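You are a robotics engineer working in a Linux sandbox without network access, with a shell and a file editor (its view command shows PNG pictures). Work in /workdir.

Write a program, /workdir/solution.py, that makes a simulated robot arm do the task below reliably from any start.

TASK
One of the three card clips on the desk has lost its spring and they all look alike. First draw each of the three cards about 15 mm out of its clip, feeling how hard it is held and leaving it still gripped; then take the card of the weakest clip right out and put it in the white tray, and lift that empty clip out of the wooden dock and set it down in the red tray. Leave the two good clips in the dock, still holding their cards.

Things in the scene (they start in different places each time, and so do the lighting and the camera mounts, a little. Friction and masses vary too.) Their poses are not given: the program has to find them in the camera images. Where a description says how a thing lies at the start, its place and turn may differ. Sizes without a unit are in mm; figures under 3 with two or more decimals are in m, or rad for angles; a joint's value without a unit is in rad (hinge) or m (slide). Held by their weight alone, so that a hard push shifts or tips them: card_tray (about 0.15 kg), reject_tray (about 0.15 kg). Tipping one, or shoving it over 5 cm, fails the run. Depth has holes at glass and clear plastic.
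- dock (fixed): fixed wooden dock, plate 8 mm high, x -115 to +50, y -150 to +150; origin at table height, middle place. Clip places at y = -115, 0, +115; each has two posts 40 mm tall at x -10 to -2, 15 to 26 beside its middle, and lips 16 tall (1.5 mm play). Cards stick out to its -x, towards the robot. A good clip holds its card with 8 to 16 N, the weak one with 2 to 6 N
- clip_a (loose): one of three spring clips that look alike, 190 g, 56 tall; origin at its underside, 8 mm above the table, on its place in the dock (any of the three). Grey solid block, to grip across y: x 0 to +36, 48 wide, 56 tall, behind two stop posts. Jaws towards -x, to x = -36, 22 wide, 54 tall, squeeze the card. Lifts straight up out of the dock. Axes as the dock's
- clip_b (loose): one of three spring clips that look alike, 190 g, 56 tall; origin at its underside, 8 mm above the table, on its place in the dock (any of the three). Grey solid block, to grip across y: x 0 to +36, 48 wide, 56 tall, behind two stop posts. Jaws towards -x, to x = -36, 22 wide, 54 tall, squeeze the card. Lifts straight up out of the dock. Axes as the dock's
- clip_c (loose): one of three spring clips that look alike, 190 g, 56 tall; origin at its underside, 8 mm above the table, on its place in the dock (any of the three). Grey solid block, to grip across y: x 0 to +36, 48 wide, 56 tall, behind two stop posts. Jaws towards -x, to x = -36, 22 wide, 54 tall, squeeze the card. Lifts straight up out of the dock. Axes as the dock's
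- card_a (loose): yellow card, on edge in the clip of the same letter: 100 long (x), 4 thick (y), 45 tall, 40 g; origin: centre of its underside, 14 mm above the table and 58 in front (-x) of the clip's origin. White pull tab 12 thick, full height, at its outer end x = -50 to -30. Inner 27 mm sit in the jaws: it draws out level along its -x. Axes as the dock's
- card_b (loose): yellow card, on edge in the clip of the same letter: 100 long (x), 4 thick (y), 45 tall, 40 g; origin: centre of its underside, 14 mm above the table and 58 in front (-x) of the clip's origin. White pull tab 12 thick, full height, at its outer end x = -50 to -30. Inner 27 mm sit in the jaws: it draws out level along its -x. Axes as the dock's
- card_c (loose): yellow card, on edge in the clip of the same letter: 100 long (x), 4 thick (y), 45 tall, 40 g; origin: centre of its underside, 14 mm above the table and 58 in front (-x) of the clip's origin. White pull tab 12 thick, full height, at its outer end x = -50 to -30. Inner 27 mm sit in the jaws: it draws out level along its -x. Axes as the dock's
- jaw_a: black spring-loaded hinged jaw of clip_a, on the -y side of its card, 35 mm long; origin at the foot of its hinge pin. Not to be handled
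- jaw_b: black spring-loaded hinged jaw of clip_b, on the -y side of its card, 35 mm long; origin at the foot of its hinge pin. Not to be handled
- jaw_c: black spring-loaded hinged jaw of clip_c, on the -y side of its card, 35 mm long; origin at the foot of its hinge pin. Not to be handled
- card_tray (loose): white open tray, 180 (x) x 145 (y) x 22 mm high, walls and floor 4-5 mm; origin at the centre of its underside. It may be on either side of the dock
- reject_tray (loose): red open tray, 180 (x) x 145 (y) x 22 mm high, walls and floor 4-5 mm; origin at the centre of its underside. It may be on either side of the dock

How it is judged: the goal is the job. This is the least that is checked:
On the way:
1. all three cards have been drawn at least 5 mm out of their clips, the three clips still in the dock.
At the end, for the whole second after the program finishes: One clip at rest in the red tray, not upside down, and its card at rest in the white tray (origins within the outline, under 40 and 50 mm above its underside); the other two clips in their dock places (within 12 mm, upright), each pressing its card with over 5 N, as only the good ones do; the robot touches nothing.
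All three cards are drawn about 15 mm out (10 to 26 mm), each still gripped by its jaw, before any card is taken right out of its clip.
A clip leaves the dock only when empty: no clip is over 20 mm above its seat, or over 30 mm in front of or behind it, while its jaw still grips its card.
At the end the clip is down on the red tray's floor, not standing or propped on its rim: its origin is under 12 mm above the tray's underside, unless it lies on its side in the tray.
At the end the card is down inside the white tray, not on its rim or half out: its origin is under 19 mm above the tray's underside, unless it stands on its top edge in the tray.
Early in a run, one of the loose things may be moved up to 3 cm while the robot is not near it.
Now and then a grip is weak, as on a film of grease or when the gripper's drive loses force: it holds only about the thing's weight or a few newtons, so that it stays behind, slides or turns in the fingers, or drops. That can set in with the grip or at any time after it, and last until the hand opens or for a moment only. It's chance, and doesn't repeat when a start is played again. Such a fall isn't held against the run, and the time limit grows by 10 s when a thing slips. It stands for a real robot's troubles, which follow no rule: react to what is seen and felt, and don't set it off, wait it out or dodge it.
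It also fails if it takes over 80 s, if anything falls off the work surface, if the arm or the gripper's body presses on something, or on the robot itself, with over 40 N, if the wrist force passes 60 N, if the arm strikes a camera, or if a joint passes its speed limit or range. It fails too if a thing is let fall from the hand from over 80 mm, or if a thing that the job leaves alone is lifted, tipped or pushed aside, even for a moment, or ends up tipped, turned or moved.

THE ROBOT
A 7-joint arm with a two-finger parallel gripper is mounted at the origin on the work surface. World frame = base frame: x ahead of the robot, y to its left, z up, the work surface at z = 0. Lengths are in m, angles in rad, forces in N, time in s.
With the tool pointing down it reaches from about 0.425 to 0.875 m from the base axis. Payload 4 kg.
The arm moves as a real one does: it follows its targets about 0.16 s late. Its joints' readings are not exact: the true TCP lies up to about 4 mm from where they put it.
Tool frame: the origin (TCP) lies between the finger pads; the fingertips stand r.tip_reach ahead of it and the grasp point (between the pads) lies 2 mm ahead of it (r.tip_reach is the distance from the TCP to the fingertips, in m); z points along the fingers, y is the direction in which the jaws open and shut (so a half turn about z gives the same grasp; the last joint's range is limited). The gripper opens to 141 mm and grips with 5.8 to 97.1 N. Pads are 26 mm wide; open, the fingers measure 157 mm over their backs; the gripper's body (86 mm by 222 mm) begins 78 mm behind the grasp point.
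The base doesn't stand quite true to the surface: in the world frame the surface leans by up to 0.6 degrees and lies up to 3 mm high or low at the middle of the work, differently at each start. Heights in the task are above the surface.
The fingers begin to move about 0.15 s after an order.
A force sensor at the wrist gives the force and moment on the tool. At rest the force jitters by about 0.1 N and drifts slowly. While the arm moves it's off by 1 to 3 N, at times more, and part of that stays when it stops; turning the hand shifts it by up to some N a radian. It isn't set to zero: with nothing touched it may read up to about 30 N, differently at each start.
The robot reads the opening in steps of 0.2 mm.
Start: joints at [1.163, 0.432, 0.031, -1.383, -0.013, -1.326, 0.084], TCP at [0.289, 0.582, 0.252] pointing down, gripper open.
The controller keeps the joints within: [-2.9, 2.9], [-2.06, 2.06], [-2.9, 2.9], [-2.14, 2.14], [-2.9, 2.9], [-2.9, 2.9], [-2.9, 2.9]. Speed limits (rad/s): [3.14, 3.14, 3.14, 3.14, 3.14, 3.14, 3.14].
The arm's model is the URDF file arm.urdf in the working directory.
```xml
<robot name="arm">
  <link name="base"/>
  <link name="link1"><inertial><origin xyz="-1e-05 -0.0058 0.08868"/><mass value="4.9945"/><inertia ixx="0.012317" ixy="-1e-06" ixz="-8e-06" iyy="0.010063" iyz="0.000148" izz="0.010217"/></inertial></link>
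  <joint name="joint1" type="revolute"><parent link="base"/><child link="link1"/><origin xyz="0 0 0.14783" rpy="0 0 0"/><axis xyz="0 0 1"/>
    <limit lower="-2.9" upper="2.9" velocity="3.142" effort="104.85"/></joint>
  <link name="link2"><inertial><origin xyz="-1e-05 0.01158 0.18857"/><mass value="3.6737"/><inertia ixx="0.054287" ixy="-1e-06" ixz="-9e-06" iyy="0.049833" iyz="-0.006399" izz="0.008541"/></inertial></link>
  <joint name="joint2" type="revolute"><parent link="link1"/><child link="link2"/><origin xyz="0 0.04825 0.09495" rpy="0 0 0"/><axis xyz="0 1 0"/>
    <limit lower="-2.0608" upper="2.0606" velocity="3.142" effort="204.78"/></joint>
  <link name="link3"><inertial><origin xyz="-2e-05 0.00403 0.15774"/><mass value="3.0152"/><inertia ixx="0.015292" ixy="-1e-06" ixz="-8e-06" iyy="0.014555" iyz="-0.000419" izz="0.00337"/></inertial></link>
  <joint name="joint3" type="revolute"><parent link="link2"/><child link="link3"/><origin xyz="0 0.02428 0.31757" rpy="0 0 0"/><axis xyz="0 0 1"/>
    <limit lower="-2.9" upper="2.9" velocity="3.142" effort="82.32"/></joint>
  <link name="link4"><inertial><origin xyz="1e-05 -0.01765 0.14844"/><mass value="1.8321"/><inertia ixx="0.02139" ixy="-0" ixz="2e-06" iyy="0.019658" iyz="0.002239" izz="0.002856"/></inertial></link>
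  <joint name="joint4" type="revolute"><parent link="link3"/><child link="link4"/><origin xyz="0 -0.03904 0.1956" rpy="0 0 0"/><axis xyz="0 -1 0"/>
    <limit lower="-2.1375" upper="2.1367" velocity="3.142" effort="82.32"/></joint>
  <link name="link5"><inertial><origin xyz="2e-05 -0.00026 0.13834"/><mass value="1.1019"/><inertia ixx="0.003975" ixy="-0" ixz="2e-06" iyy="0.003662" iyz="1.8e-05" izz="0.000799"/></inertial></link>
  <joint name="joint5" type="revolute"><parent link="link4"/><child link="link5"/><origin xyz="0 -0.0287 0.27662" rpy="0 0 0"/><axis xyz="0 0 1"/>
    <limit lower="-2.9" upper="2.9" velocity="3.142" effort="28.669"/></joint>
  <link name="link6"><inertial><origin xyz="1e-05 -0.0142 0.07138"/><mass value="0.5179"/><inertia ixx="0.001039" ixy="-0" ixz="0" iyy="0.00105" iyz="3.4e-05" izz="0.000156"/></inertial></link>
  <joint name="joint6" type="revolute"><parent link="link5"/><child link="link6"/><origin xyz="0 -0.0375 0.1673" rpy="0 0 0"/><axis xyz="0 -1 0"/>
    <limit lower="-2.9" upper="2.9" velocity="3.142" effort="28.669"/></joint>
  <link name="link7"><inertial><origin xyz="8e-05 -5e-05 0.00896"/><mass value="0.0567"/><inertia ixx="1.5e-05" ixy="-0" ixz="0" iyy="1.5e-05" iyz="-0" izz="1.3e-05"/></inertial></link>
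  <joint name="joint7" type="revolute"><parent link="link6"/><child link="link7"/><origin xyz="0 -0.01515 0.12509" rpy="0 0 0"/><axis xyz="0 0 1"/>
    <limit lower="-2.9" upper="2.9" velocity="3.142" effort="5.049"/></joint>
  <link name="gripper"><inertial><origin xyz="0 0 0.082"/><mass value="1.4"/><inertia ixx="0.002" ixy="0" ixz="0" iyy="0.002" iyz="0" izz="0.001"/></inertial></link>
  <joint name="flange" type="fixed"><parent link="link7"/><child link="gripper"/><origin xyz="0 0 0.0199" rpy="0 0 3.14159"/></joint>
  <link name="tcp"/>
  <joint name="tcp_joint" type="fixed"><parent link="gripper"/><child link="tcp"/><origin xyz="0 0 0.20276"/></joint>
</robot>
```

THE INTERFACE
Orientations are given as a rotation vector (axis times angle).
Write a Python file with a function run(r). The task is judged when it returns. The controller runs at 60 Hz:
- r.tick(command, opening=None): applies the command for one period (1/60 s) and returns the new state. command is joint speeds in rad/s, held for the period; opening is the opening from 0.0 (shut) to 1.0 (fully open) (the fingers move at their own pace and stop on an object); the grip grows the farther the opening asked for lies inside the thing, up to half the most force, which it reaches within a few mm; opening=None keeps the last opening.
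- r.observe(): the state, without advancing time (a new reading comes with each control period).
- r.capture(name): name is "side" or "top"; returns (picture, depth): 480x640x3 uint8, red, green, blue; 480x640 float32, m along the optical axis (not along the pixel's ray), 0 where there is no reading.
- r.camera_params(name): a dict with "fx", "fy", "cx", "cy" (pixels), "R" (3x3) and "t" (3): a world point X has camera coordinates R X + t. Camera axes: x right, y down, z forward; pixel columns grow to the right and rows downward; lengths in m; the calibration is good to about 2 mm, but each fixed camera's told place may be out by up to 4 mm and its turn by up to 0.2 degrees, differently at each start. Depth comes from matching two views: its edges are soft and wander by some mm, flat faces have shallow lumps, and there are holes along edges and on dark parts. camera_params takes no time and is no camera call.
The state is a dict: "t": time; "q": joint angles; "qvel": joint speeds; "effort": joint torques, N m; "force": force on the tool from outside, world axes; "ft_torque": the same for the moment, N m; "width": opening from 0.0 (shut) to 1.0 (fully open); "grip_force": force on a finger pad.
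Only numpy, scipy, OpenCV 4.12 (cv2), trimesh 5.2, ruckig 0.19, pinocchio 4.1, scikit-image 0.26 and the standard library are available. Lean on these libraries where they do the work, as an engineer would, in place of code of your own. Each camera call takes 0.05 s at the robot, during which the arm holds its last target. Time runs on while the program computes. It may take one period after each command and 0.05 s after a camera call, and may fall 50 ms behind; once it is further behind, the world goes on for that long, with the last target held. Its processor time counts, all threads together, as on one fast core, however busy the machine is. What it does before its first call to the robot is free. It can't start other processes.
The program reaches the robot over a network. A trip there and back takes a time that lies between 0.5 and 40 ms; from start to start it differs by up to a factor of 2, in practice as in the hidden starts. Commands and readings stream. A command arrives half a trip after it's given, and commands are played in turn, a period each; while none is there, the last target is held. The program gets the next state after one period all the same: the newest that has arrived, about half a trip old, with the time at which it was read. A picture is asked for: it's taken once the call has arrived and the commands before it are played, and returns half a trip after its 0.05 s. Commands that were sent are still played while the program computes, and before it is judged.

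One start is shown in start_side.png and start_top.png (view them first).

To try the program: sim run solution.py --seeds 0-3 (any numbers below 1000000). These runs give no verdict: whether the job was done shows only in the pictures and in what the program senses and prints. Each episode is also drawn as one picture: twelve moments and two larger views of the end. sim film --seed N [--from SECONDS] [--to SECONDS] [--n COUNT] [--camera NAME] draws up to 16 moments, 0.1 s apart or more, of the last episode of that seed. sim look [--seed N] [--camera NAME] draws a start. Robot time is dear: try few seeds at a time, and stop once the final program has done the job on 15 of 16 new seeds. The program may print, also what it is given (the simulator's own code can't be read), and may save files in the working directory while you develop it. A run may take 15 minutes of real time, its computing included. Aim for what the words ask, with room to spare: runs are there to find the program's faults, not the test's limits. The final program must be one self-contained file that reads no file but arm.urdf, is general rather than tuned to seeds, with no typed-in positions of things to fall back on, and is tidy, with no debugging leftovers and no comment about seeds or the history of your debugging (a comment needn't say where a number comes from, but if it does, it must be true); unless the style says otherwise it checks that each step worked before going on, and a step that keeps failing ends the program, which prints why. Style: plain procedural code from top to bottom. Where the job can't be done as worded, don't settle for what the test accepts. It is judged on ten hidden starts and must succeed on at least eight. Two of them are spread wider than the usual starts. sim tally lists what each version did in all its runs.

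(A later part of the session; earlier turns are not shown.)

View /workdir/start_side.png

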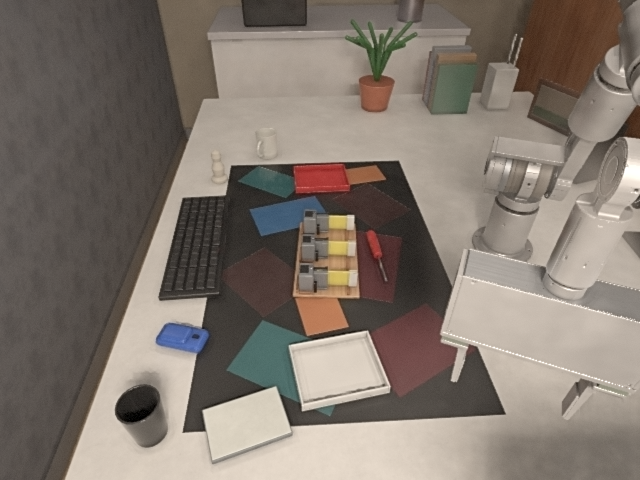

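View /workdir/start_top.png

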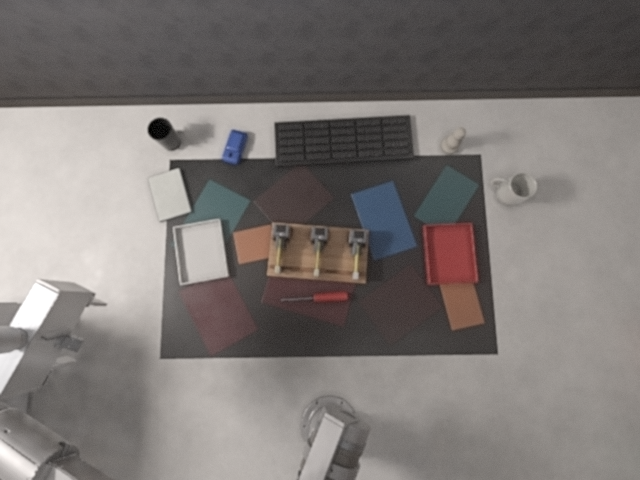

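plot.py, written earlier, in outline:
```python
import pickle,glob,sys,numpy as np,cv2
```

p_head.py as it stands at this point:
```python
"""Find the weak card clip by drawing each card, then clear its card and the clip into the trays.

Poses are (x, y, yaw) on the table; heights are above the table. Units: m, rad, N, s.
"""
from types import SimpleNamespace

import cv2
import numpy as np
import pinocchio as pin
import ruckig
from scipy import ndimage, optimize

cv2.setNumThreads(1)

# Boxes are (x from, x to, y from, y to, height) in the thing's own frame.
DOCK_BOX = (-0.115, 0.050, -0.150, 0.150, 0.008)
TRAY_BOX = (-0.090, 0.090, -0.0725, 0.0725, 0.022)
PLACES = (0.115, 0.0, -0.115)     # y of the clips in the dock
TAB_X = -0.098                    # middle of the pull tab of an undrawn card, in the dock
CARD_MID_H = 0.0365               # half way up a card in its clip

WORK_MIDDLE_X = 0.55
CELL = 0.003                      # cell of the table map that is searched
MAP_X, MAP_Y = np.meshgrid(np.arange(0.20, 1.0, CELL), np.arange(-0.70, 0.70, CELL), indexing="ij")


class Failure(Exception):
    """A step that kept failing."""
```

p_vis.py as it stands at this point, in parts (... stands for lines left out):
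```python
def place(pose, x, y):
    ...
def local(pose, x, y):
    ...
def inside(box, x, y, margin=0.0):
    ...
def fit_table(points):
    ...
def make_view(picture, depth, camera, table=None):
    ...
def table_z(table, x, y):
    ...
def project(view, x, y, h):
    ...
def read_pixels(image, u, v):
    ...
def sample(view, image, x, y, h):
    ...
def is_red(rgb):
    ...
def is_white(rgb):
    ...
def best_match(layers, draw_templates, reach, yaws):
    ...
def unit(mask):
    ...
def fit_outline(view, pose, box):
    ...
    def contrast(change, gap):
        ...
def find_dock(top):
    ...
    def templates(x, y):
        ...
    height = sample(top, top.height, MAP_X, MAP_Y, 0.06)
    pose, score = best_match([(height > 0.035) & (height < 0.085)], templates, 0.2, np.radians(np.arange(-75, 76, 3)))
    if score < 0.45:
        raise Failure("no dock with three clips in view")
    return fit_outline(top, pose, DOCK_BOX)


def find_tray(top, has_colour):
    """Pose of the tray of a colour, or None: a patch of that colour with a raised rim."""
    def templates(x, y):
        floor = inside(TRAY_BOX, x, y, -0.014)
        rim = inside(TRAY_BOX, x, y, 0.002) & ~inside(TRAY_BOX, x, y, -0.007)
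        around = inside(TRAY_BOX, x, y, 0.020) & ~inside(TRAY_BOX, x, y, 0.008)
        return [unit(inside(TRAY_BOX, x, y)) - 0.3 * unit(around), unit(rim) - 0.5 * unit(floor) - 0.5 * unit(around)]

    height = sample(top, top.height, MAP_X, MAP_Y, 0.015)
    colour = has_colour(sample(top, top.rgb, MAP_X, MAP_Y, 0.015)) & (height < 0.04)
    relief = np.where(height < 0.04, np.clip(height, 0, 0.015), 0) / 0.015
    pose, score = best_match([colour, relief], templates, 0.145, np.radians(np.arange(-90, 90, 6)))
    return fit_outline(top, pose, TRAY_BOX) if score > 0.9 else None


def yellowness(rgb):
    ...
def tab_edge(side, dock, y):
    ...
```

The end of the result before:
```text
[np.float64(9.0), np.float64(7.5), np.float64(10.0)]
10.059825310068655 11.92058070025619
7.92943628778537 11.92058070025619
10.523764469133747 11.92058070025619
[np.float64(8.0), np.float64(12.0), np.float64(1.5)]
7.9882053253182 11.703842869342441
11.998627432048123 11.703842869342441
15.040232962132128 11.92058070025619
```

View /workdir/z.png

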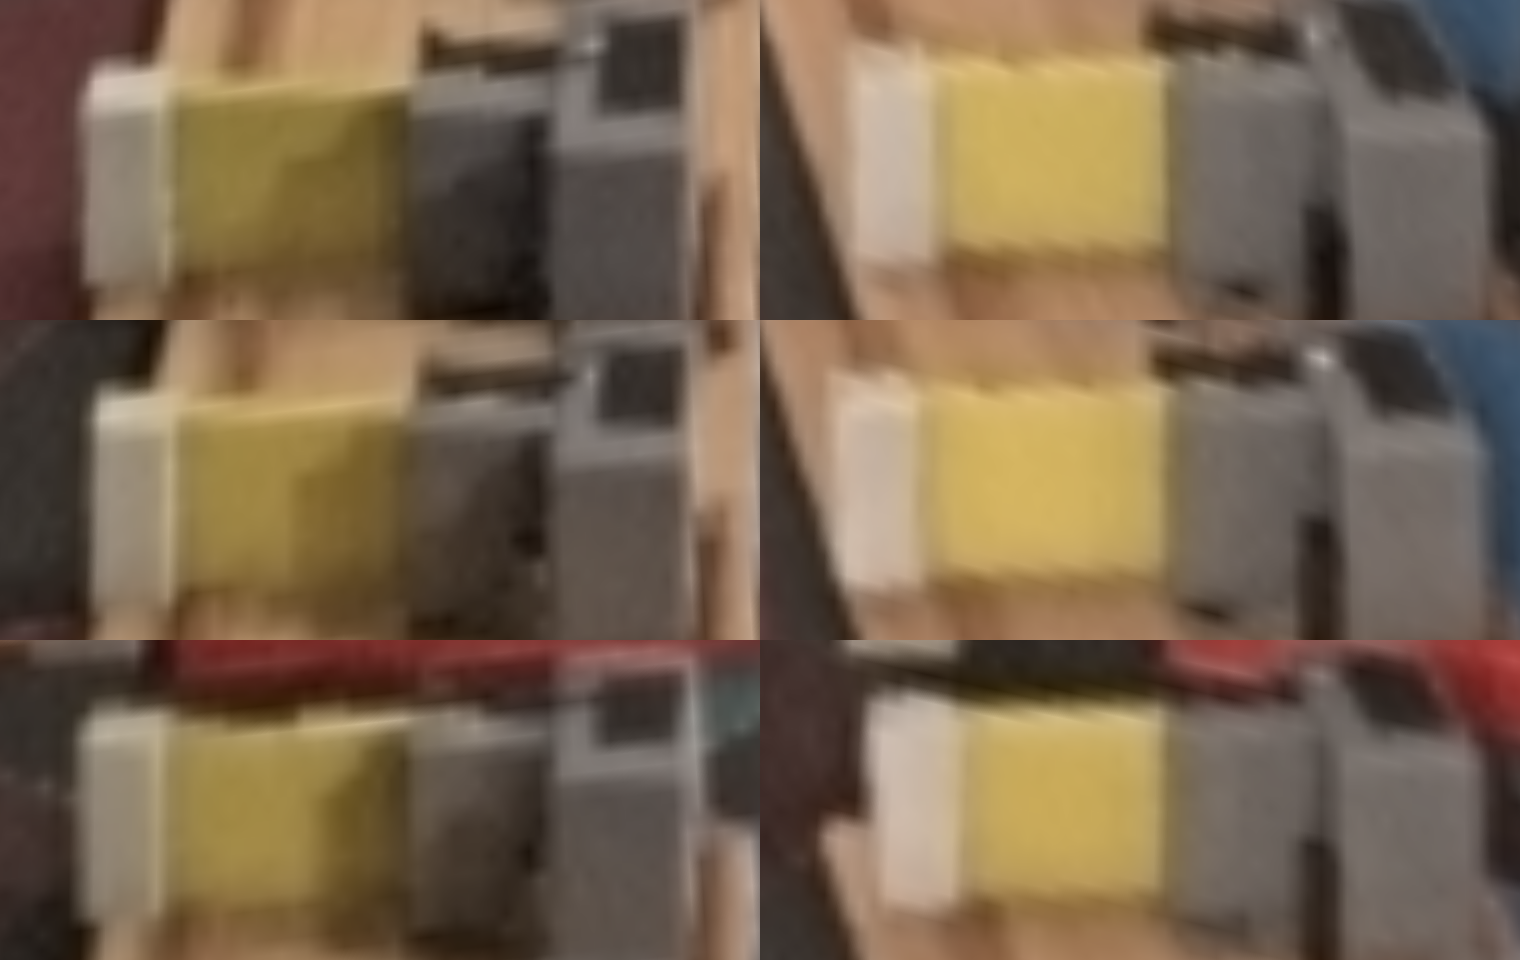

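```bash
cd /workdir; cat > p_head.py <<'E'
"""Find the weak card clip by drawing each card, then clear its card and the clip into the trays.

Poses are (x, y, yaw) on the table and heights are above the table. A hand pose is
(x, y, z, yaw, lean) in the world: the jaws shut across yaw, and lean tips the fingers
back along it, which extends the reach. Units: m, rad, N, s.
"""
from types import SimpleNamespace

import cv2
import numpy as np
import pinocchio as pin
import ruckig
from scipy import ndimage, optimize

cv2.setNumThreads(1)

# Boxes are (x from, x to, y from, y to, height) in the thing's own frame.
DOCK_BOX = (-0.115, 0.050, -0.150, 0.150, 0.008)
TRAY_BOX = (-0.090, 0.090, -0.0725, 0.0725, 0.022)
TRAY_FLOOR = 0.005
PLACES = (0.115, 0.0, -0.115)     # y of the clips in the dock
TAB_X = -0.098                    # middle of the pull tab of an undrawn card, in the dock
TAB_WIDTH = 0.012
TAB_GRIP_H = 0.038
CARD_SEAT_H = 0.014
BLOCK_X = 0.018                   # middle of a clip's block
BLOCK_WIDTH = 0.048
BLOCK_GRIP_H = 0.048

DRAW = 0.016                      # tab travel: 15 mm and the clip's play in the dock
DRAW_RANGE = (0.013, 0.023)       # tab travel that counts as drawn
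HOVER_H = 0.110                   # empty fingers clear everything on the dock
CARRY_H = 0.130                   # so does a carried card or clip
TRIES = 4

DT = 1 / 60
FULL_OPENING = 0.141
JOINT_LIMITS = np.array([2.9, 2.06, 2.9, 2.14, 2.9, 2.9, 2.9]) - 0.02
JOINT_SPEED = 2.2
SHOULDER = np.array([0.0, 0.0, 0.243])
WRIST_TO_TCP = 0.348
WRIST_REACH = (0.485, 0.920)      # distance from the shoulder, with room to the elbow's limits

WORK_MIDDLE_X = 0.55
CELL = 0.003                      # cell of the table map that is searched
MAP_X, MAP_Y = np.meshgrid(np.arange(0.10, 1.05, CELL), np.arange(-0.75, 0.75, CELL), indexing="ij")


class Failure(Exception):
    """A step that kept failing."""

E
cat > p_arm.py <<'E'

# ---------------------------------------------------------------- moving

def connect(r):
    """The arm's model, its newest state and the targets last sent to it."""
    model = pin.buildModelFromUrdf("arm.urdf")
    state = r.observe()
    arm = SimpleNamespace(r=r, model=model, data=model.createData(), tcp=model.getFrameId("tcp"),
                          state=state, q=state["q"].copy(), opening=FULL_OPENING)
    arm.goal = hand_pose(arm)
    return arm


def tcp_frame(arm, q):
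    pin.forwardKinematics(arm.model, arm.data, q)
    return pin.updateFramePlacement(arm.model, arm.data, arm.tcp)


def hand_pose(arm):
    """The hand pose that the joint readings give."""
    frame = tcp_frame(arm, arm.state["q"])
    _, lean, yaw = pin.rpy.matrixToRpy(frame.rotation)
    return np.r_[frame.translation, arm.goal[3] + wrap(yaw - arm.goal[3], 2 * np.pi) if hasattr(arm, "goal") else yaw, lean]


def wrap(angle, period):
    return (angle + period / 2) % period - period / 2


def width(arm):
    return arm.state["width"] * FULL_OPENING


def hand_axes(arm):
    """Rows: level direction of the hand's yaw, direction of the jaws, up."""
    return pin.rpy.rpyToMatrix(0.0, 0.0, arm.goal[3]).T


def step(arm, goal):
    """Drive towards a hand pose for one period. Joint 3, the spare one, stays put."""
    rotation = pin.rpy.rpyToMatrix(np.pi, goal[4], goal[3])
    q = arm.q.copy()
    for _ in range(2):
        frame = tcp_frame(arm, q)
        error = np.r_[goal[:3] - frame.translation, pin.log3(rotation @ frame.rotation.T)]
        jacobian = pin.computeFrameJacobian(arm.model, arm.data, q, arm.tcp, pin.LOCAL_WORLD_ALIGNED)
        jacobian[:, 2] = 0.0
        q += np.linalg.solve(jacobian.T @ jacobian + 1e-5 * np.eye(7), jacobian.T @ error)
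    speed = (np.clip(q, -JOINT_LIMITS, JOINT_LIMITS) - arm.q) / DT
    speed /= max(1.0, abs(speed).max() / JOINT_SPEED)
    arm.q += speed * DT
    arm.goal = goal.copy()
    arm.state = arm.r.tick(speed, arm.opening / FULL_OPENING)


def nudge(arm, velocity):
    """One period at a velocity along the hand's axes."""
    step(arm, arm.goal + np.r_[np.asarray(velocity) @ hand_axes(arm) * DT, 0.0, 0.0])


def wait(arm, seconds):
    """Hold still; returns the mean force along the hand's axes over the last 0.15 s."""
    forces = []
    for _ in range(round(seconds / DT)):
        step(arm, arm.goal)
        forces.append(arm.state["force"])
    return hand_axes(arm) @ np.mean(forces[-9:], axis=0)


def felt(arm, zero):
    return hand_axes(arm) @ arm.state["force"] - zero


def move(arm, goal, speed=0.6, accel=1.5, stop=None):
    """Go to a hand pose on an arc about the base. Returns False if stop() ended the move."""
    start, end = (np.r_[np.hypot(p[0], p[1]), np.arctan2(p[1], p[0]), p[2:]] for p in (arm.goal, goal))
    change = end - start
    length = max(np.linalg.norm(change[:3] * (1, start[0], 1)), 0.35 * abs(change[3:]).max(),
                 0.35 * abs(change[3] - change[1]), 1e-5)
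    limits = ruckig.InputParameter(1)
    limits.target_position = [length]
    limits.max_velocity, limits.max_acceleration, limits.max_jerk = [speed], [accel], [10 * accel]
    trajectory = ruckig.Trajectory(1)
    ruckig.Ruckig(1).calculate(limits, trajectory)
    for t in np.arange(DT, trajectory.duration + DT, DT):
        p = start + change * trajectory.at_time(t)[0][0] / length
        step(arm, np.r_[p[0] * np.cos(p[1]), p[0] * np.sin(p[1]), p[2:]])
        if stop and stop():
            return False
    return True


def trim(arm):
    """Take out the standing offset between the joint targets and their readings."""
    wait(arm, 0.5)
    arm.q = arm.state["q"].copy()
    goal, arm.goal = arm.goal, hand_pose(arm)
    move(arm, goal)


def pose_at(scene, x, y, h, yaw, lean):
    return np.array([x, y, h + table_z(scene.table, x, y), yaw, lean])


def at_height(scene, pose, h):
    return pose_at(scene, pose[0], pose[1], h, pose[3], pose[4])


def choose_lean(poses):
    """The least lean with which all the hand poses are within reach."""
    def excess(lean):
        worst = 0.0
        for x, y, z, yaw, _ in poses:
            back = np.array([np.sin(lean) * np.cos(yaw), np.sin(lean) * np.sin(yaw), np.cos(lean)])
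            distance = np.linalg.norm((x, y, z) + WRIST_TO_TCP * back - SHOULDER)
            worst = max(worst, WRIST_REACH[0] - distance, distance - WRIST_REACH[1])
        return worst

    return min(np.radians(np.arange(-30, 31, 2)), key=lambda lean: (excess(lean), abs(lean)))


def outward(x, y, yaw):
    """Of the two hand yaws that grip a thing alike, the one that points away from the base."""
    bearing = np.arctan2(y, x)
    return bearing + wrap(yaw - bearing, np.pi)


def rise(arm, scene, h, speed=0.3):
    if arm.goal[2] < at_height(scene, arm.goal, h)[2]:
        move(arm, at_height(scene, arm.goal, h), speed)


def lower(arm, z, speed, zero, force):
    """Go straight down to z. On meeting a force, take the load off again and return True."""
    if move(arm, np.r_[arm.goal[:2], z, arm.goal[3:]], speed, stop=lambda: felt(arm, zero)[2] > force):
        return False
    move(arm, np.r_[arm.goal[:2], hand_pose(arm)[2] + 0.0005, arm.goal[3:]], accel=4.0)
    return True


def touch_down(arm, z, zero):
    """Creep down until something bears the hand, expected at z. Returns whether it did."""
    return (lower(arm, min(arm.goal[2], z + 0.030), 0.10, zero, 5.0)
            or lower(arm, min(arm.goal[2], z + 0.006), 0.03, zero, 3.5)
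            or lower(arm, z - 0.015, 0.012, zero, 3.0))


def give_way(force, gain):
    """Speed with which to yield to a force."""
    return np.clip(gain * (force - np.clip(force, -0.3, 0.3)), -0.012, 0.012)


def grip(arm, zero, speed=0.04):
    """Shut the fingers, letting the thing centre the hand. Returns the width held."""
    held = 0.0
    while held < 0.25:
        arm.opening = max(0.0, arm.opening - speed * DT)
        nudge(arm, (0.0, give_way(felt(arm, zero)[1], 0.002), 0.0))
        if arm.state["grip_force"] > 3.0 or arm.opening == 0.0:
            held += DT
    arm.opening = 0.0
    wait(arm, 0.15)
    return width(arm)


def release(arm, opening):
    """Open the fingers; returns the force on the free hand."""
    arm.opening = opening
    return wait(arm, 0.6)

E
cat > p_job.py <<'E'

# ---------------------------------------------------------------- the job

def look(arm, name, earlier=None):
    return make_view(*arm.r.capture(name), arm.r.camera_params(name), earlier and earlier.table)


def read_scene(arm):
    """Find the dock, the cards and the trays."""
    top, side = look(arm, "top"), look(arm, "side")
    dock_top = find_dock(top)
    dock_side = fit_outline(side, dock_top, DOCK_BOX)
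    # The side camera looks along y, so it has less say there.
    dock = dock_top + (dock_side - dock_top) * (0.5, 0.2, 0.3)
    scene = SimpleNamespace(top=top, side=side, table=(top.table + side.table) / 2,
                            dock=dock, dock_top=dock_top, dock_side=dock_side,
                            trays={name: find_tray(top, name) for name in ("white", "red")},
                            tab_start={y: tab_edge(side, dock_side, y) for y in PLACES})
    for name, pose in scene.trays.items():
        if pose is None:
            raise Failure(f"no {name} tray in view")
    if None in scene.tab_start.values():
        raise Failure("not every clip shows a card")
    return scene


def over_dock(scene, x, y, h, lean=0.0):
    return pose_at(scene, *place(scene.dock, x, y), h, scene.dock[2], lean)


def over_tray(scene, name, back, h, lean=0.0):
    """Hand pose along a tray, for a thing whose middle lies back ahead of the fingers."""
    x, y, yaw = scene.trays[name]
    yaw = outward(x, y, yaw)
    return pose_at(scene, *place((x, y, yaw), -back, 0.0), h, yaw, lean)


def seen_draw(arm, scene, y):
    """How far the card at a place has moved out, or None if it no longer stands there."""
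    edge = tab_edge(look(arm, "side", scene.side), scene.dock_side, y)
    return None if edge is None else scene.tab_start[y] - edge


def take_tab(arm, scene, y, drawn, lean):
    """Grip a card's tab firmly. Returns the force on the free hand, or None if that failed."""
    arm.opening = 0.042
    move(arm, over_dock(scene, TAB_X - drawn + 0.004, y, HOVER_H, lean))
    zero = wait(arm, 0.15)
    if lower(arm, at_height(scene, arm.goal, TAB_GRIP_H)[2], 0.12, zero, 9.0):
        return None
    # A short run-up in the direction of the pull takes up the joints' friction.
    move(arm, over_dock(scene, TAB_X - drawn, y, TAB_GRIP_H, lean), 0.03)
    zero = wait(arm, 0.4)
    return zero if abs(grip(arm, zero) - TAB_WIDTH) < 0.003 and firm(arm) else None


def firm(arm):
    return arm.state["grip_force"] > 25.0


def pull(arm, zero, distance, speed):
    """Draw the held card, yielding sideways and upwards so that only the jaws resist it.

    Returns a row for each period: the hand's travel and the three forces.
    """
    start, first_goal = hand_pose(arm)[:3], arm.goal[:3]
    rows, travel = [], 0.0
    while travel < distance - 0.18 * speed:
        force = felt(arm, zero)
        if not firm(arm) or force[0] > 35.0 or np.linalg.norm(arm.goal[:3] - first_goal) > distance + 0.02:
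            break
        nudge(arm, (-speed, give_way(force[1], 0.0012), give_way(force[2] + 0.7, 0.0004)))
        travel = hand_axes(arm)[0] @ (start - hand_pose(arm)[:3])
        rows.append(np.r_[travel, felt(arm, zero)])
    return np.reshape(rows, (-1, 4))


def feel_card(arm, scene, y, drawn, target):
    """Draw a card on to a target without slipping. Returns the clip's hold and the draw."""
    lean = choose_lean([over_dock(scene, TAB_X - d, y, TAB_GRIP_H) for d in (0.0, DRAW_RANGE[1])])
    for _ in range(TRIES):
        goal = min(max(target, drawn + 0.005), DRAW_RANGE[1])
        zero = take_tab(arm, scene, y, drawn, lean)
        rows = np.zeros((0, 4)) if zero is None else pull(arm, zero, goal - drawn, 0.009)
        wait(arm, 0.15)
        zero_after = release(arm, 0.042)
        rise(arm, scene, HOVER_H)
        wait(arm, 0.1)
        before, drawn = drawn, seen_draw(arm, scene, y)
        if drawn is None:
            raise Failure(f"lost sight of the card at {y * 1000:+.0f} mm")
        if len(rows) and drawn >= DRAW_RANGE[0] and drawn - before > max(0.002, rows[-1, 0] - 0.0035):
            sliding = rows[rows[:, 0] > 0.45 * rows[-1, 0]]
            hold = np.percentile(sliding[:, 1], 60) - (zero_after[0] - zero[0]) / 2
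            print(f"card at {y * 1000:+.0f} mm: drawn {drawn * 1000:.1f} mm, held with {hold:.1f} N")
            return hold, drawn
        print(f"card at {y * 1000:+.0f} mm: the grip did not hold, drawn {drawn * 1000:.1f} mm")
    raise Failure(f"could not draw the card at {y * 1000:+.0f} mm")


def find_weak_clip(arm, scene):
    """Draw all three cards; returns the place of the one held least."""
    arm.opening = 0.042
    move(arm, over_dock(scene, TAB_X, PLACES[0], HOVER_H + 0.02, choose_lean([over_dock(scene, TAB_X, PLACES[0], TAB_GRIP_H)])))
    trim(arm)
    results = {y: feel_card(arm, scene, y, 0.0, DRAW) for y in PLACES}
    return min(PLACES, key=lambda y: results[y][0])


def survey(arm, scene, name):
    """Stand clear of the dock and of a tray, and see where the tray is now. Returns the top view."""
    rise(arm, scene, HOVER_H)
    dock, tray = (np.arctan2(p[1], p[0]) for p in (scene.dock, scene.trays[name]))
    bearing = dock + 0.62 * np.sign(dock - tray)
    move(arm, pose_at(scene, 0.55 * np.cos(bearing), 0.55 * np.sin(bearing), 0.17, bearing, 0.0))
    wait(arm, 0.1)
    top = look(arm, "top", scene.top)
    pose = find_tray(top, name)
    if pose is not None and np.linalg.norm((pose - scene.trays[name])[:2]) < 0.07:
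        scene.trays[name] = pose
    return top


def deliver(arm, scene, name, back, grip_h):
    """Carry what is held, gripped grip_h above its underside, into a tray and let go."""
    held = width(arm)
    rise(arm, scene, CARRY_H, 0.2)
    if width(arm) > 0.003:
        move(arm, over_tray(scene, name, back, CARRY_H, arm.goal[4]), 0.35, 0.8)
    zero = wait(arm, 0.3)
    if width(arm) < 0.003:
        print(f"lost hold on the way to the {name} tray")
        return
    touch_down(arm, at_height(scene, arm.goal, TRAY_FLOOR + grip_h)[2], zero)
    wait(arm, 0.1)
    release(arm, held + 0.024)
    rise(arm, scene, HOVER_H)


def pull_out_card(arm, scene, y, drawn):
    """Draw a card clear of its jaws and take it to the white tray."""
    clear, back, grip_h = 0.040, 0.040, TAB_GRIP_H - CARD_SEAT_H
    lean = choose_lean([over_dock(scene, TAB_X - clear - 0.005, y, TAB_GRIP_H), over_tray(scene, "white", back, grip_h)])
    zero = take_tab(arm, scene, y, drawn, lean)
    if zero is not None:
        pull(arm, zero, clear - drawn, 0.02)
        wait(arm, 0.2)
        deliver(arm, scene, "white", back, grip_h)
    else:
        release(arm, 0.042)


def lift_out_clip(arm, scene, y):
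    """Lift the empty clip straight out of the dock and take it to the red tray."""
    grip_h = BLOCK_GRIP_H - DOCK_BOX[4]
    lean = choose_lean([over_dock(scene, BLOCK_X, y, h) for h in (BLOCK_GRIP_H, CARRY_H)]
                       + [over_tray(scene, "red", -BLOCK_X, h) for h in (grip_h, CARRY_H)])
    arm.opening = 0.080
    move(arm, over_dock(scene, BLOCK_X, y, HOVER_H, lean))
    lower(arm, at_height(scene, arm.goal, BLOCK_GRIP_H)[2], 0.12, wait(arm, 0.15), 9.0)
    zero = wait(arm, 0.4)
    print('clip width', grip(arm, zero))
    deliver(arm, scene, "red", -BLOCK_X, grip_h)


def run(r):
    arm = connect(r)
    try:
        scene = read_scene(arm)
        weak = find_weak_clip(arm, scene)
        drawn = seen_draw(arm, scene, weak)
        survey(arm, scene, "white")
        pull_out_card(arm, scene, weak, drawn)
        survey(arm, scene, "white")
        survey(arm, scene, "red")
        lift_out_clip(arm, scene, weak)
        survey(arm, scene, "red")
    except Failure as failure:
        print("stopped:", failure)
E
python - <<'E'
s=open('p_vis.py').read()
s=s.replace("def find_tray(top, has_colour):","def find_tray(top, name):").replace("    colour = has_colour(",'    colour = {"white": is_white, "red": is_red}[name](')
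open('p_vis.py','w').write(s)
E
cat > dbg.py <<'E'

import pickle as _pk, time as _tm, sys as _sys
_L=[]; _V=[]; _X={}
_step=step; _look=look; _run=run; _rs=read_scene
def step(arm,goal):
    _step(arm,goal); f=_sys._getframe(1); n=[]
    while f and f.f_code.co_name not in('run',): n.append(f.f_code.co_name); f=f.f_back
    T=tcp_frame(arm,arm.state['q'])
    n=[a for a in n if a not in('nudge',)]
    _L.append(dict(arm.state,tag='.'.join(a[:5] for a in n[:2][::-1]),stack=n,cmd=goal.copy(),pos=T.translation.copy(),rot=pin.log3(T.rotation@pin.rpy.rpyToMatrix(np.pi,goal[4],goal[3]).T)))
    if 'hook' in globals(): hook(arm,n)
def look(arm,name,earlier=None):
    v=_look(arm,name,earlier); _V.append((name,arm.state['t'],v)); return v
def read_scene(arm):
    _X['scene']=_rs(arm); return _X['scene']
def run(r):
    try: _run(r)
    finally:
        n='data/r_%d.pkl'%(_tm.time()*1000); print(n)
        for _,_,v in _V: v.rgb=v.rgb.astype(np.uint8)
        _pk.dump((_X['scene'].dock,_L,_V,_X['scene']),open(n,'wb'))
E
cat > mk.sh <<'E'
cat p_head.py p_vis.py p_arm.py p_job.py > solution.py; cat solution.py dbg.py > dev.py
E
sh mk.sh; sim run dev.py --seeds 0-3
```

```text
seed 0: ran (54.51 s, 1.02 s of it while the program computed)
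  peaks (forces smoothed over 0.04 s; joint_speed as a share of its limit): {'wrist_N': 12.24, 'joint_speed': 0.37}
  printed:
    card at +115 mm: drawn 16.0 mm, held with 6.2 N
    card at +0 mm: drawn 15.5 mm, held with 5.2 N
    card at -115 mm: drawn 15.5 mm, held with 0.6 N
    clip width 0.04789906063193851
    data/r_1799217726924.pkl
seed 1: ran (59.32 s, 1.01 s of it while the program computed)
  peaks (forces smoothed over 0.04 s; joint_speed as a share of its limit): {'wrist_N': 13.66, 'joint_speed': 0.43}
  printed:
    card at +115 mm: the grip did not hold, drawn 1.0 mm
    card at +115 mm: drawn 15.0 mm, held with 1.1 N
    card at +0 mm: drawn 16.5 mm, held with 7.8 N
    card at -115 mm: drawn 15.5 mm, held with 6.1 N
    clip width 0.04811579846285226
    data/r_1799217736318.pkl
seed 2: ran (55.68 s, 1.0 s of it while the program computed)
  peaks (forces smoothed over 0.04 s; joint_speed as a share of its limit): {'wrist_N': 14.41, 'joint_speed': 0.39}
  printed:
    card at +115 mm: drawn 15.0 mm, held with 0.5 N
    card at +0 mm: drawn 15.0 mm, held with 7.5 N
    card at -115 mm: drawn 16.5 mm, held with 7.9 N
    clip width 0.04789906063193851
    data/r_1799217735440.pkl
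seed 3: ran (47.72 s, 1.03 s of it while the program computed)
  peaks (forces smoothed over 0.04 s; joint_speed as a share of its limit): {'wrist_N': 10.08, 'joint_speed': 0.37}
  printed:
    card at +115 mm: drawn 16.5 mm, held with 5.9 N
    card at +0 mm: drawn 16.5 mm, held with 0.3 N
    card at -115 mm: drawn 15.5 mm, held with 6.4 N
    clip width 0.04811579846285226
    data/r_1799217724549.pkl
seed 0 drawn, picture: /workdir/pics/film_14_0.png
seed 1 drawn, picture: /workdir/pics/film_14_1.png
seed 2 drawn, picture: /workdir/pics/film_14_2.png
seed 3 drawn, picture: /workdir/pics/film_14_3.png
4 run
```

```bash
cd /workdir; cat > pl.py <<'E'
import plot,pickle,sys
d=pickle.load(open(sys.argv[1],'rb')); plot.plot(d[1],d[0],float(sys.argv[2]),float(sys.argv[3]),sys.argv[4])
E
python pl.py data/r_1799217726924.pkl 2 26 pl0.png;python pl.py data/r_1799217726924.pkl 26 60 pl1.png
```

View /workdir/pl0.png

View /workdir/pl1.png

View /workdir/pics/film_14_0.png

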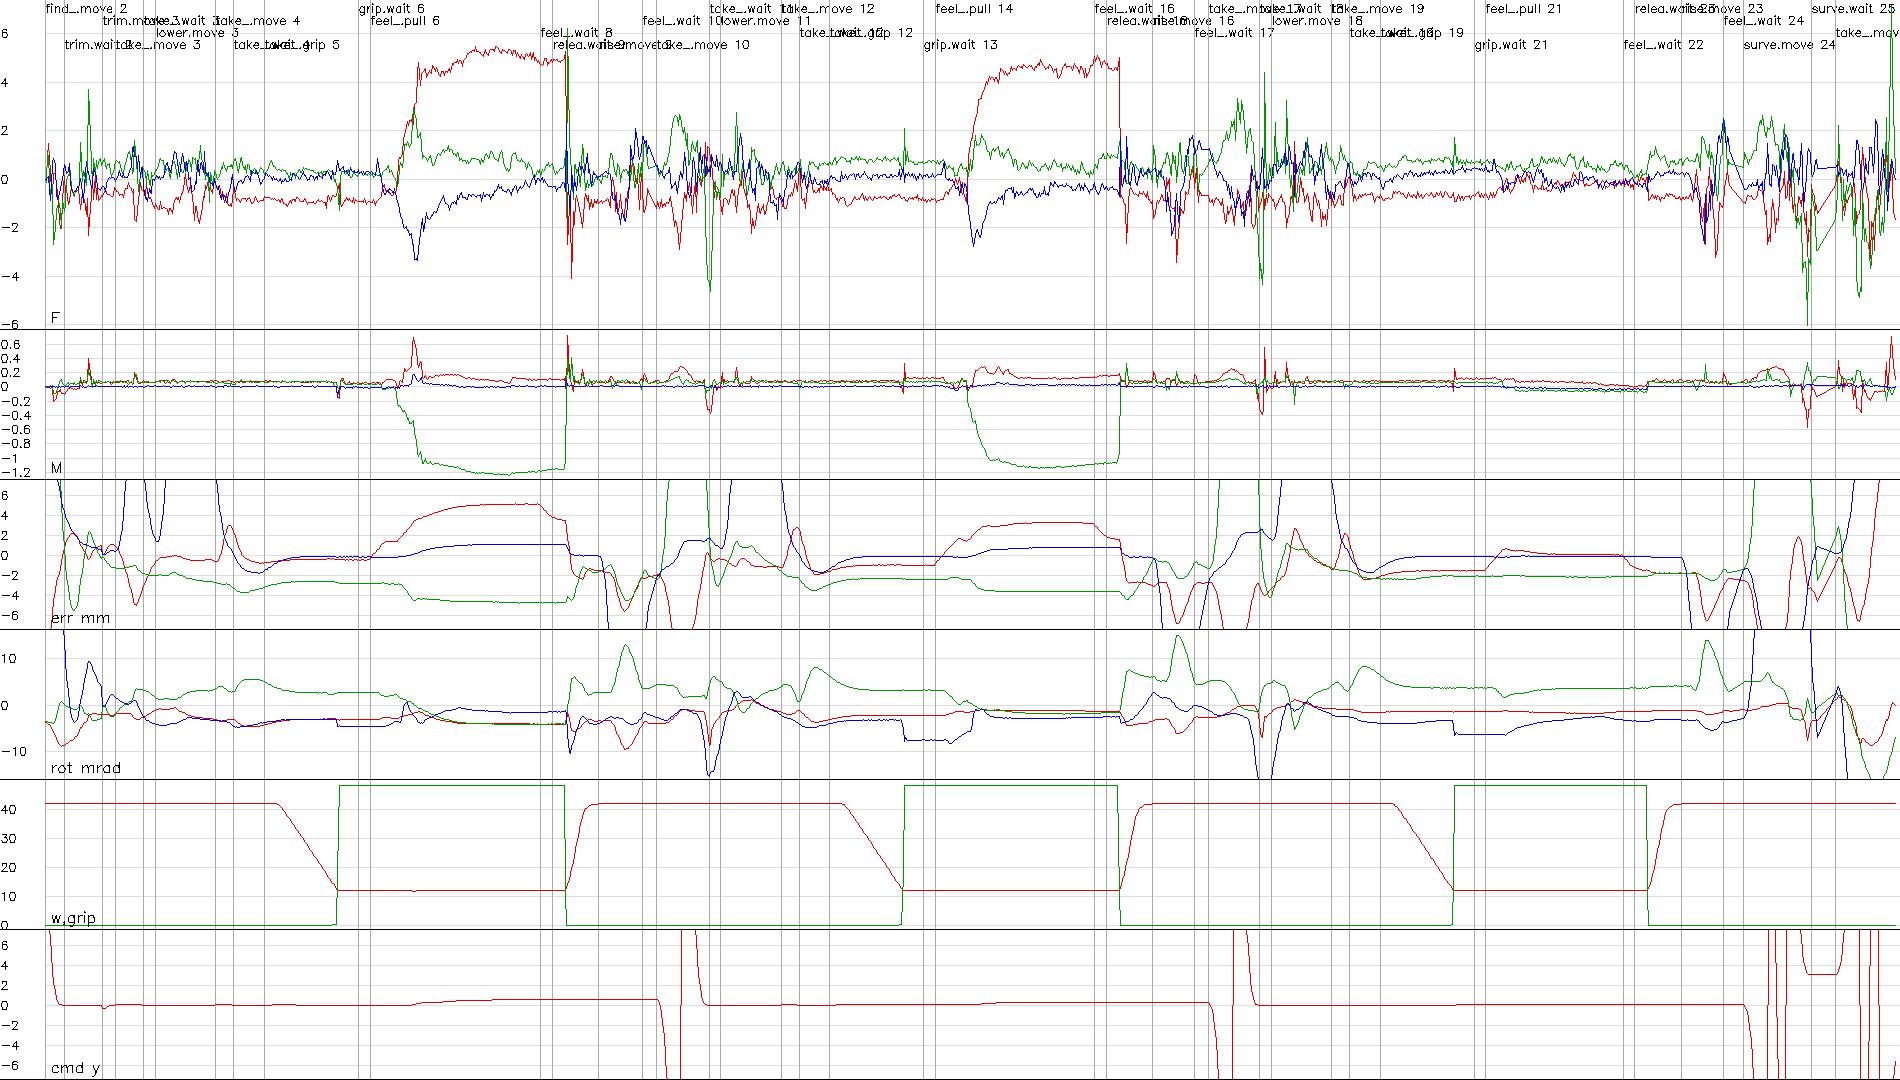

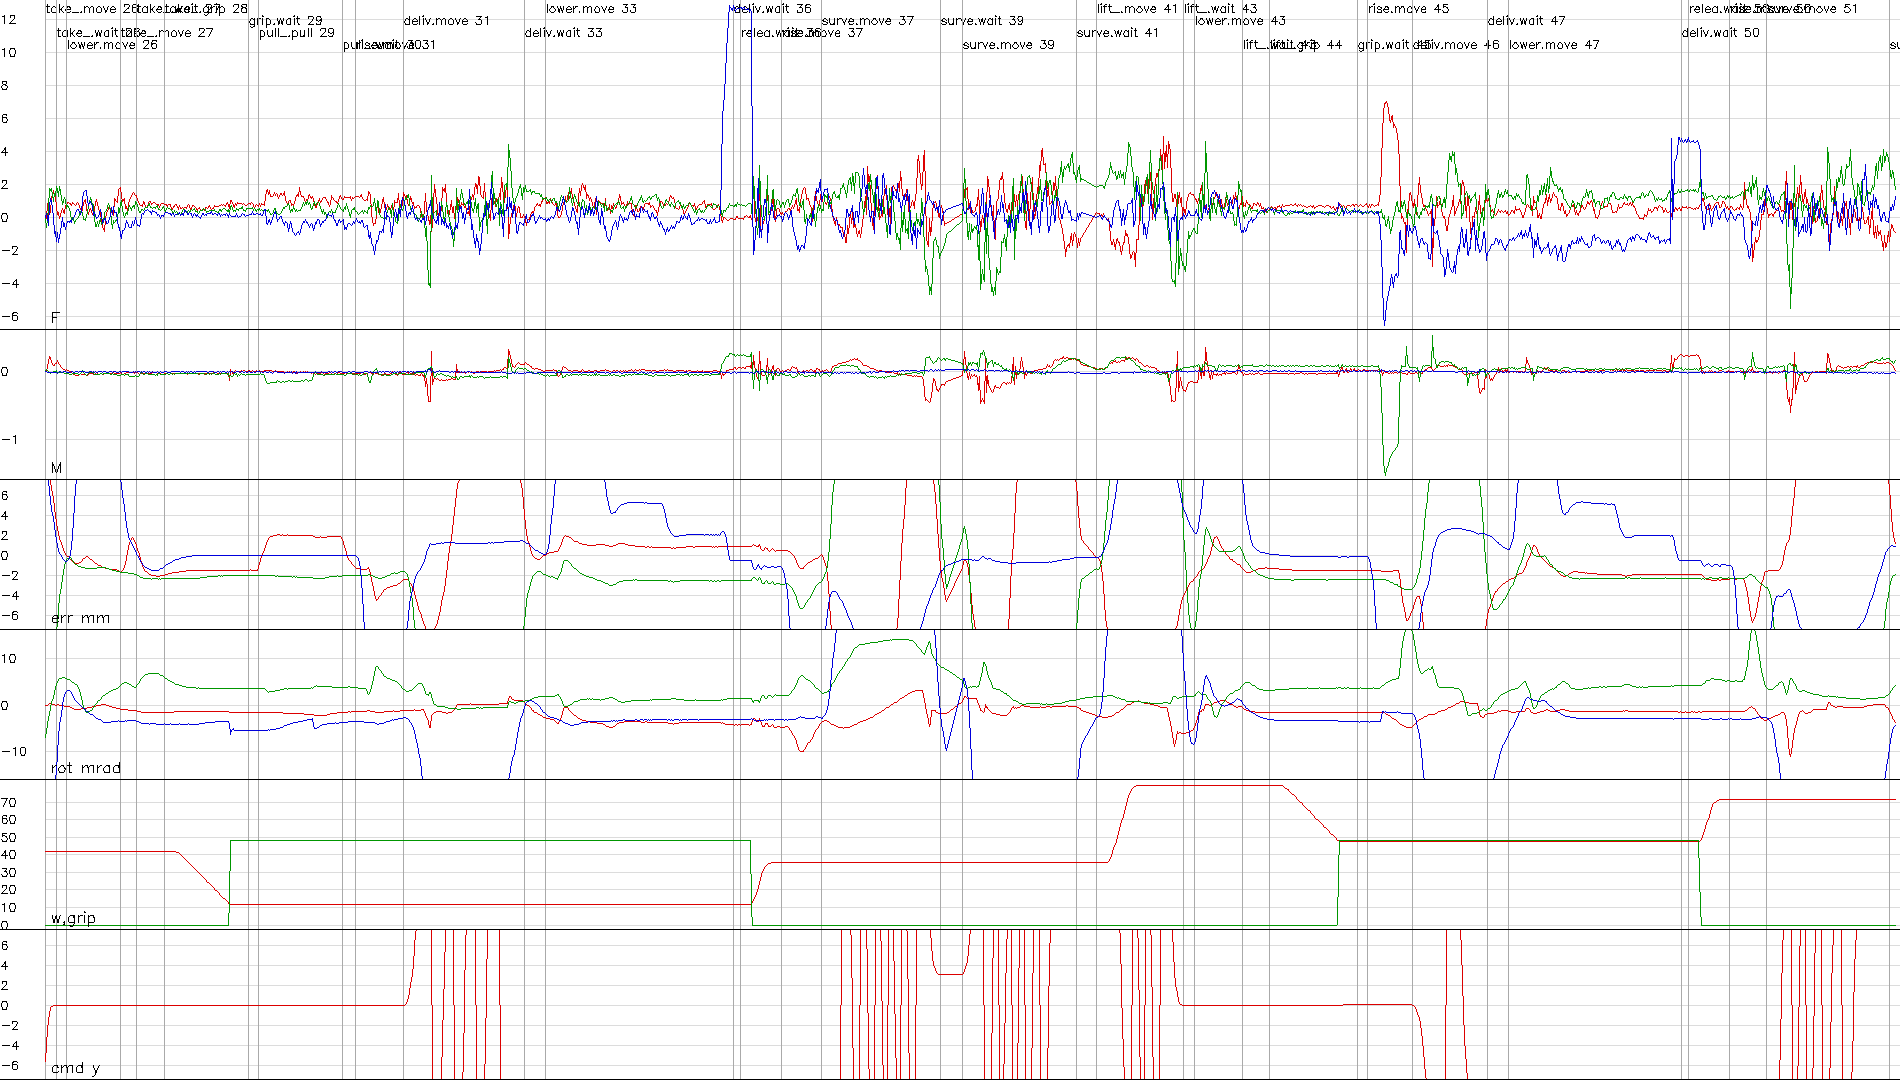

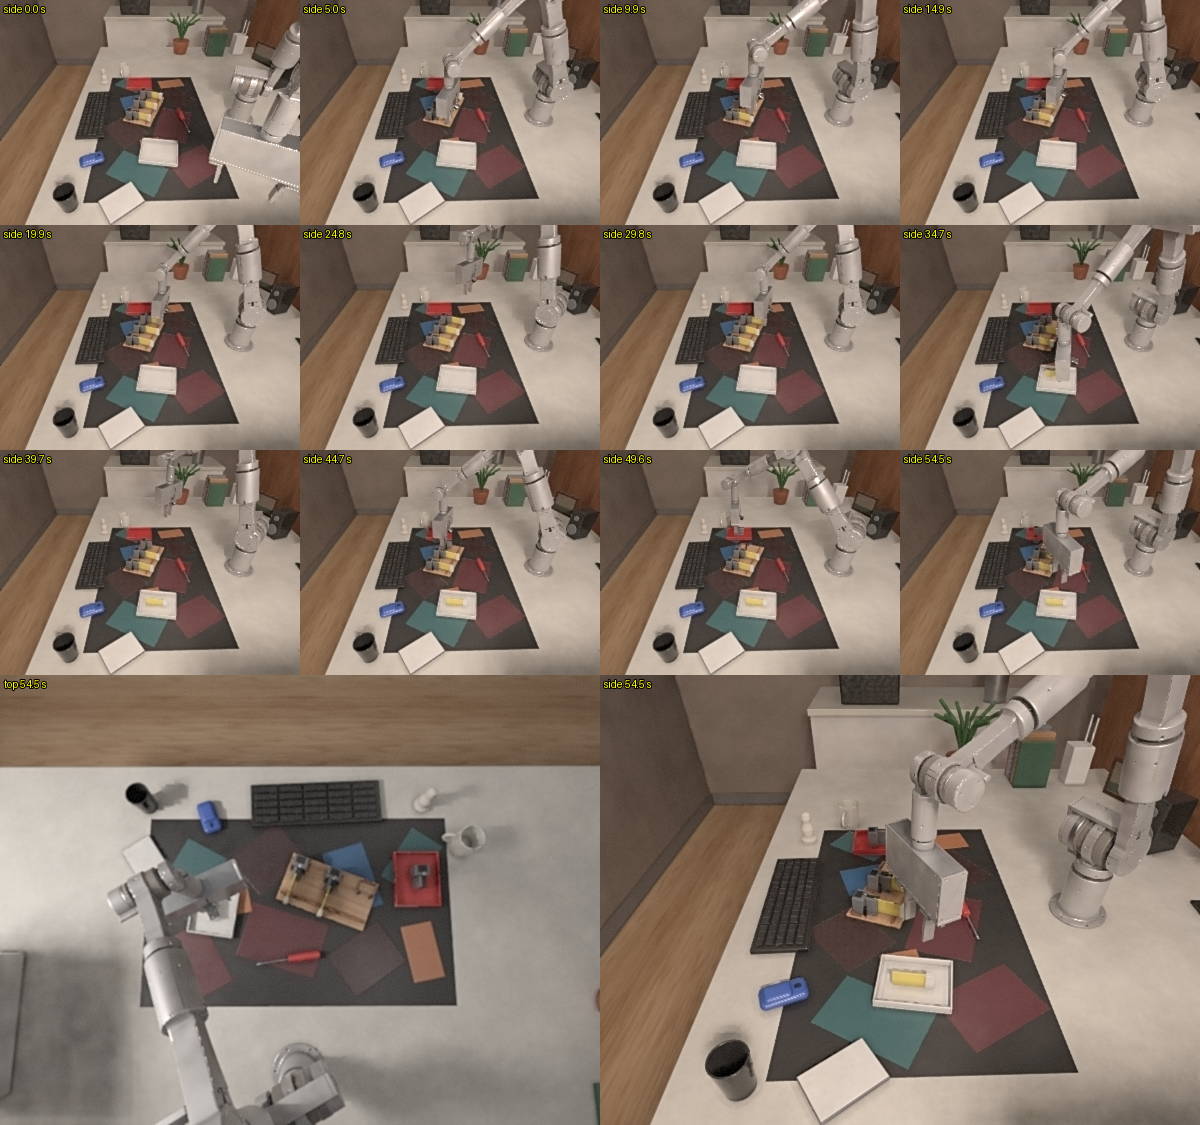

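```bash
cd /workdir; cat > t4.py <<'E'
from solution import *; import pickle,glob
out=[]
for f in sorted(glob.glob('data/r_*'))[:4]:
    dock,L,V,sc=pickle.load(open(f,'rb'))
    tops=[v for n,t,v in V if n=='top']
    a,b=tops[2],tops[4]; rgb=a.rgb.astype(np.float32)
    y1=yellowness(rgb); y2=(2*rgb[...,1]-rgb[...,0]-rgb[...,2])/(rgb.max(-1)+1)
    cm=lambda x:cv2.applyColorMap(np.clip(x*255,0,255).astype(np.uint8),cv2.COLORMAP_TURBO)
    out.append(np.vstack([i[160:330,160:500] for i in(a.rgb[...,::-1],cm(y1/.5),cm(np.minimum(y1,y2)/.4),b.rgb[...,::-1],cm(b.height/.08))]))
cv2.imwrite('z.png',cv2.resize(np.hstack(out),None,fx=1.45,fy=1.45))
E
python t4.py
```

View /workdir/z.png

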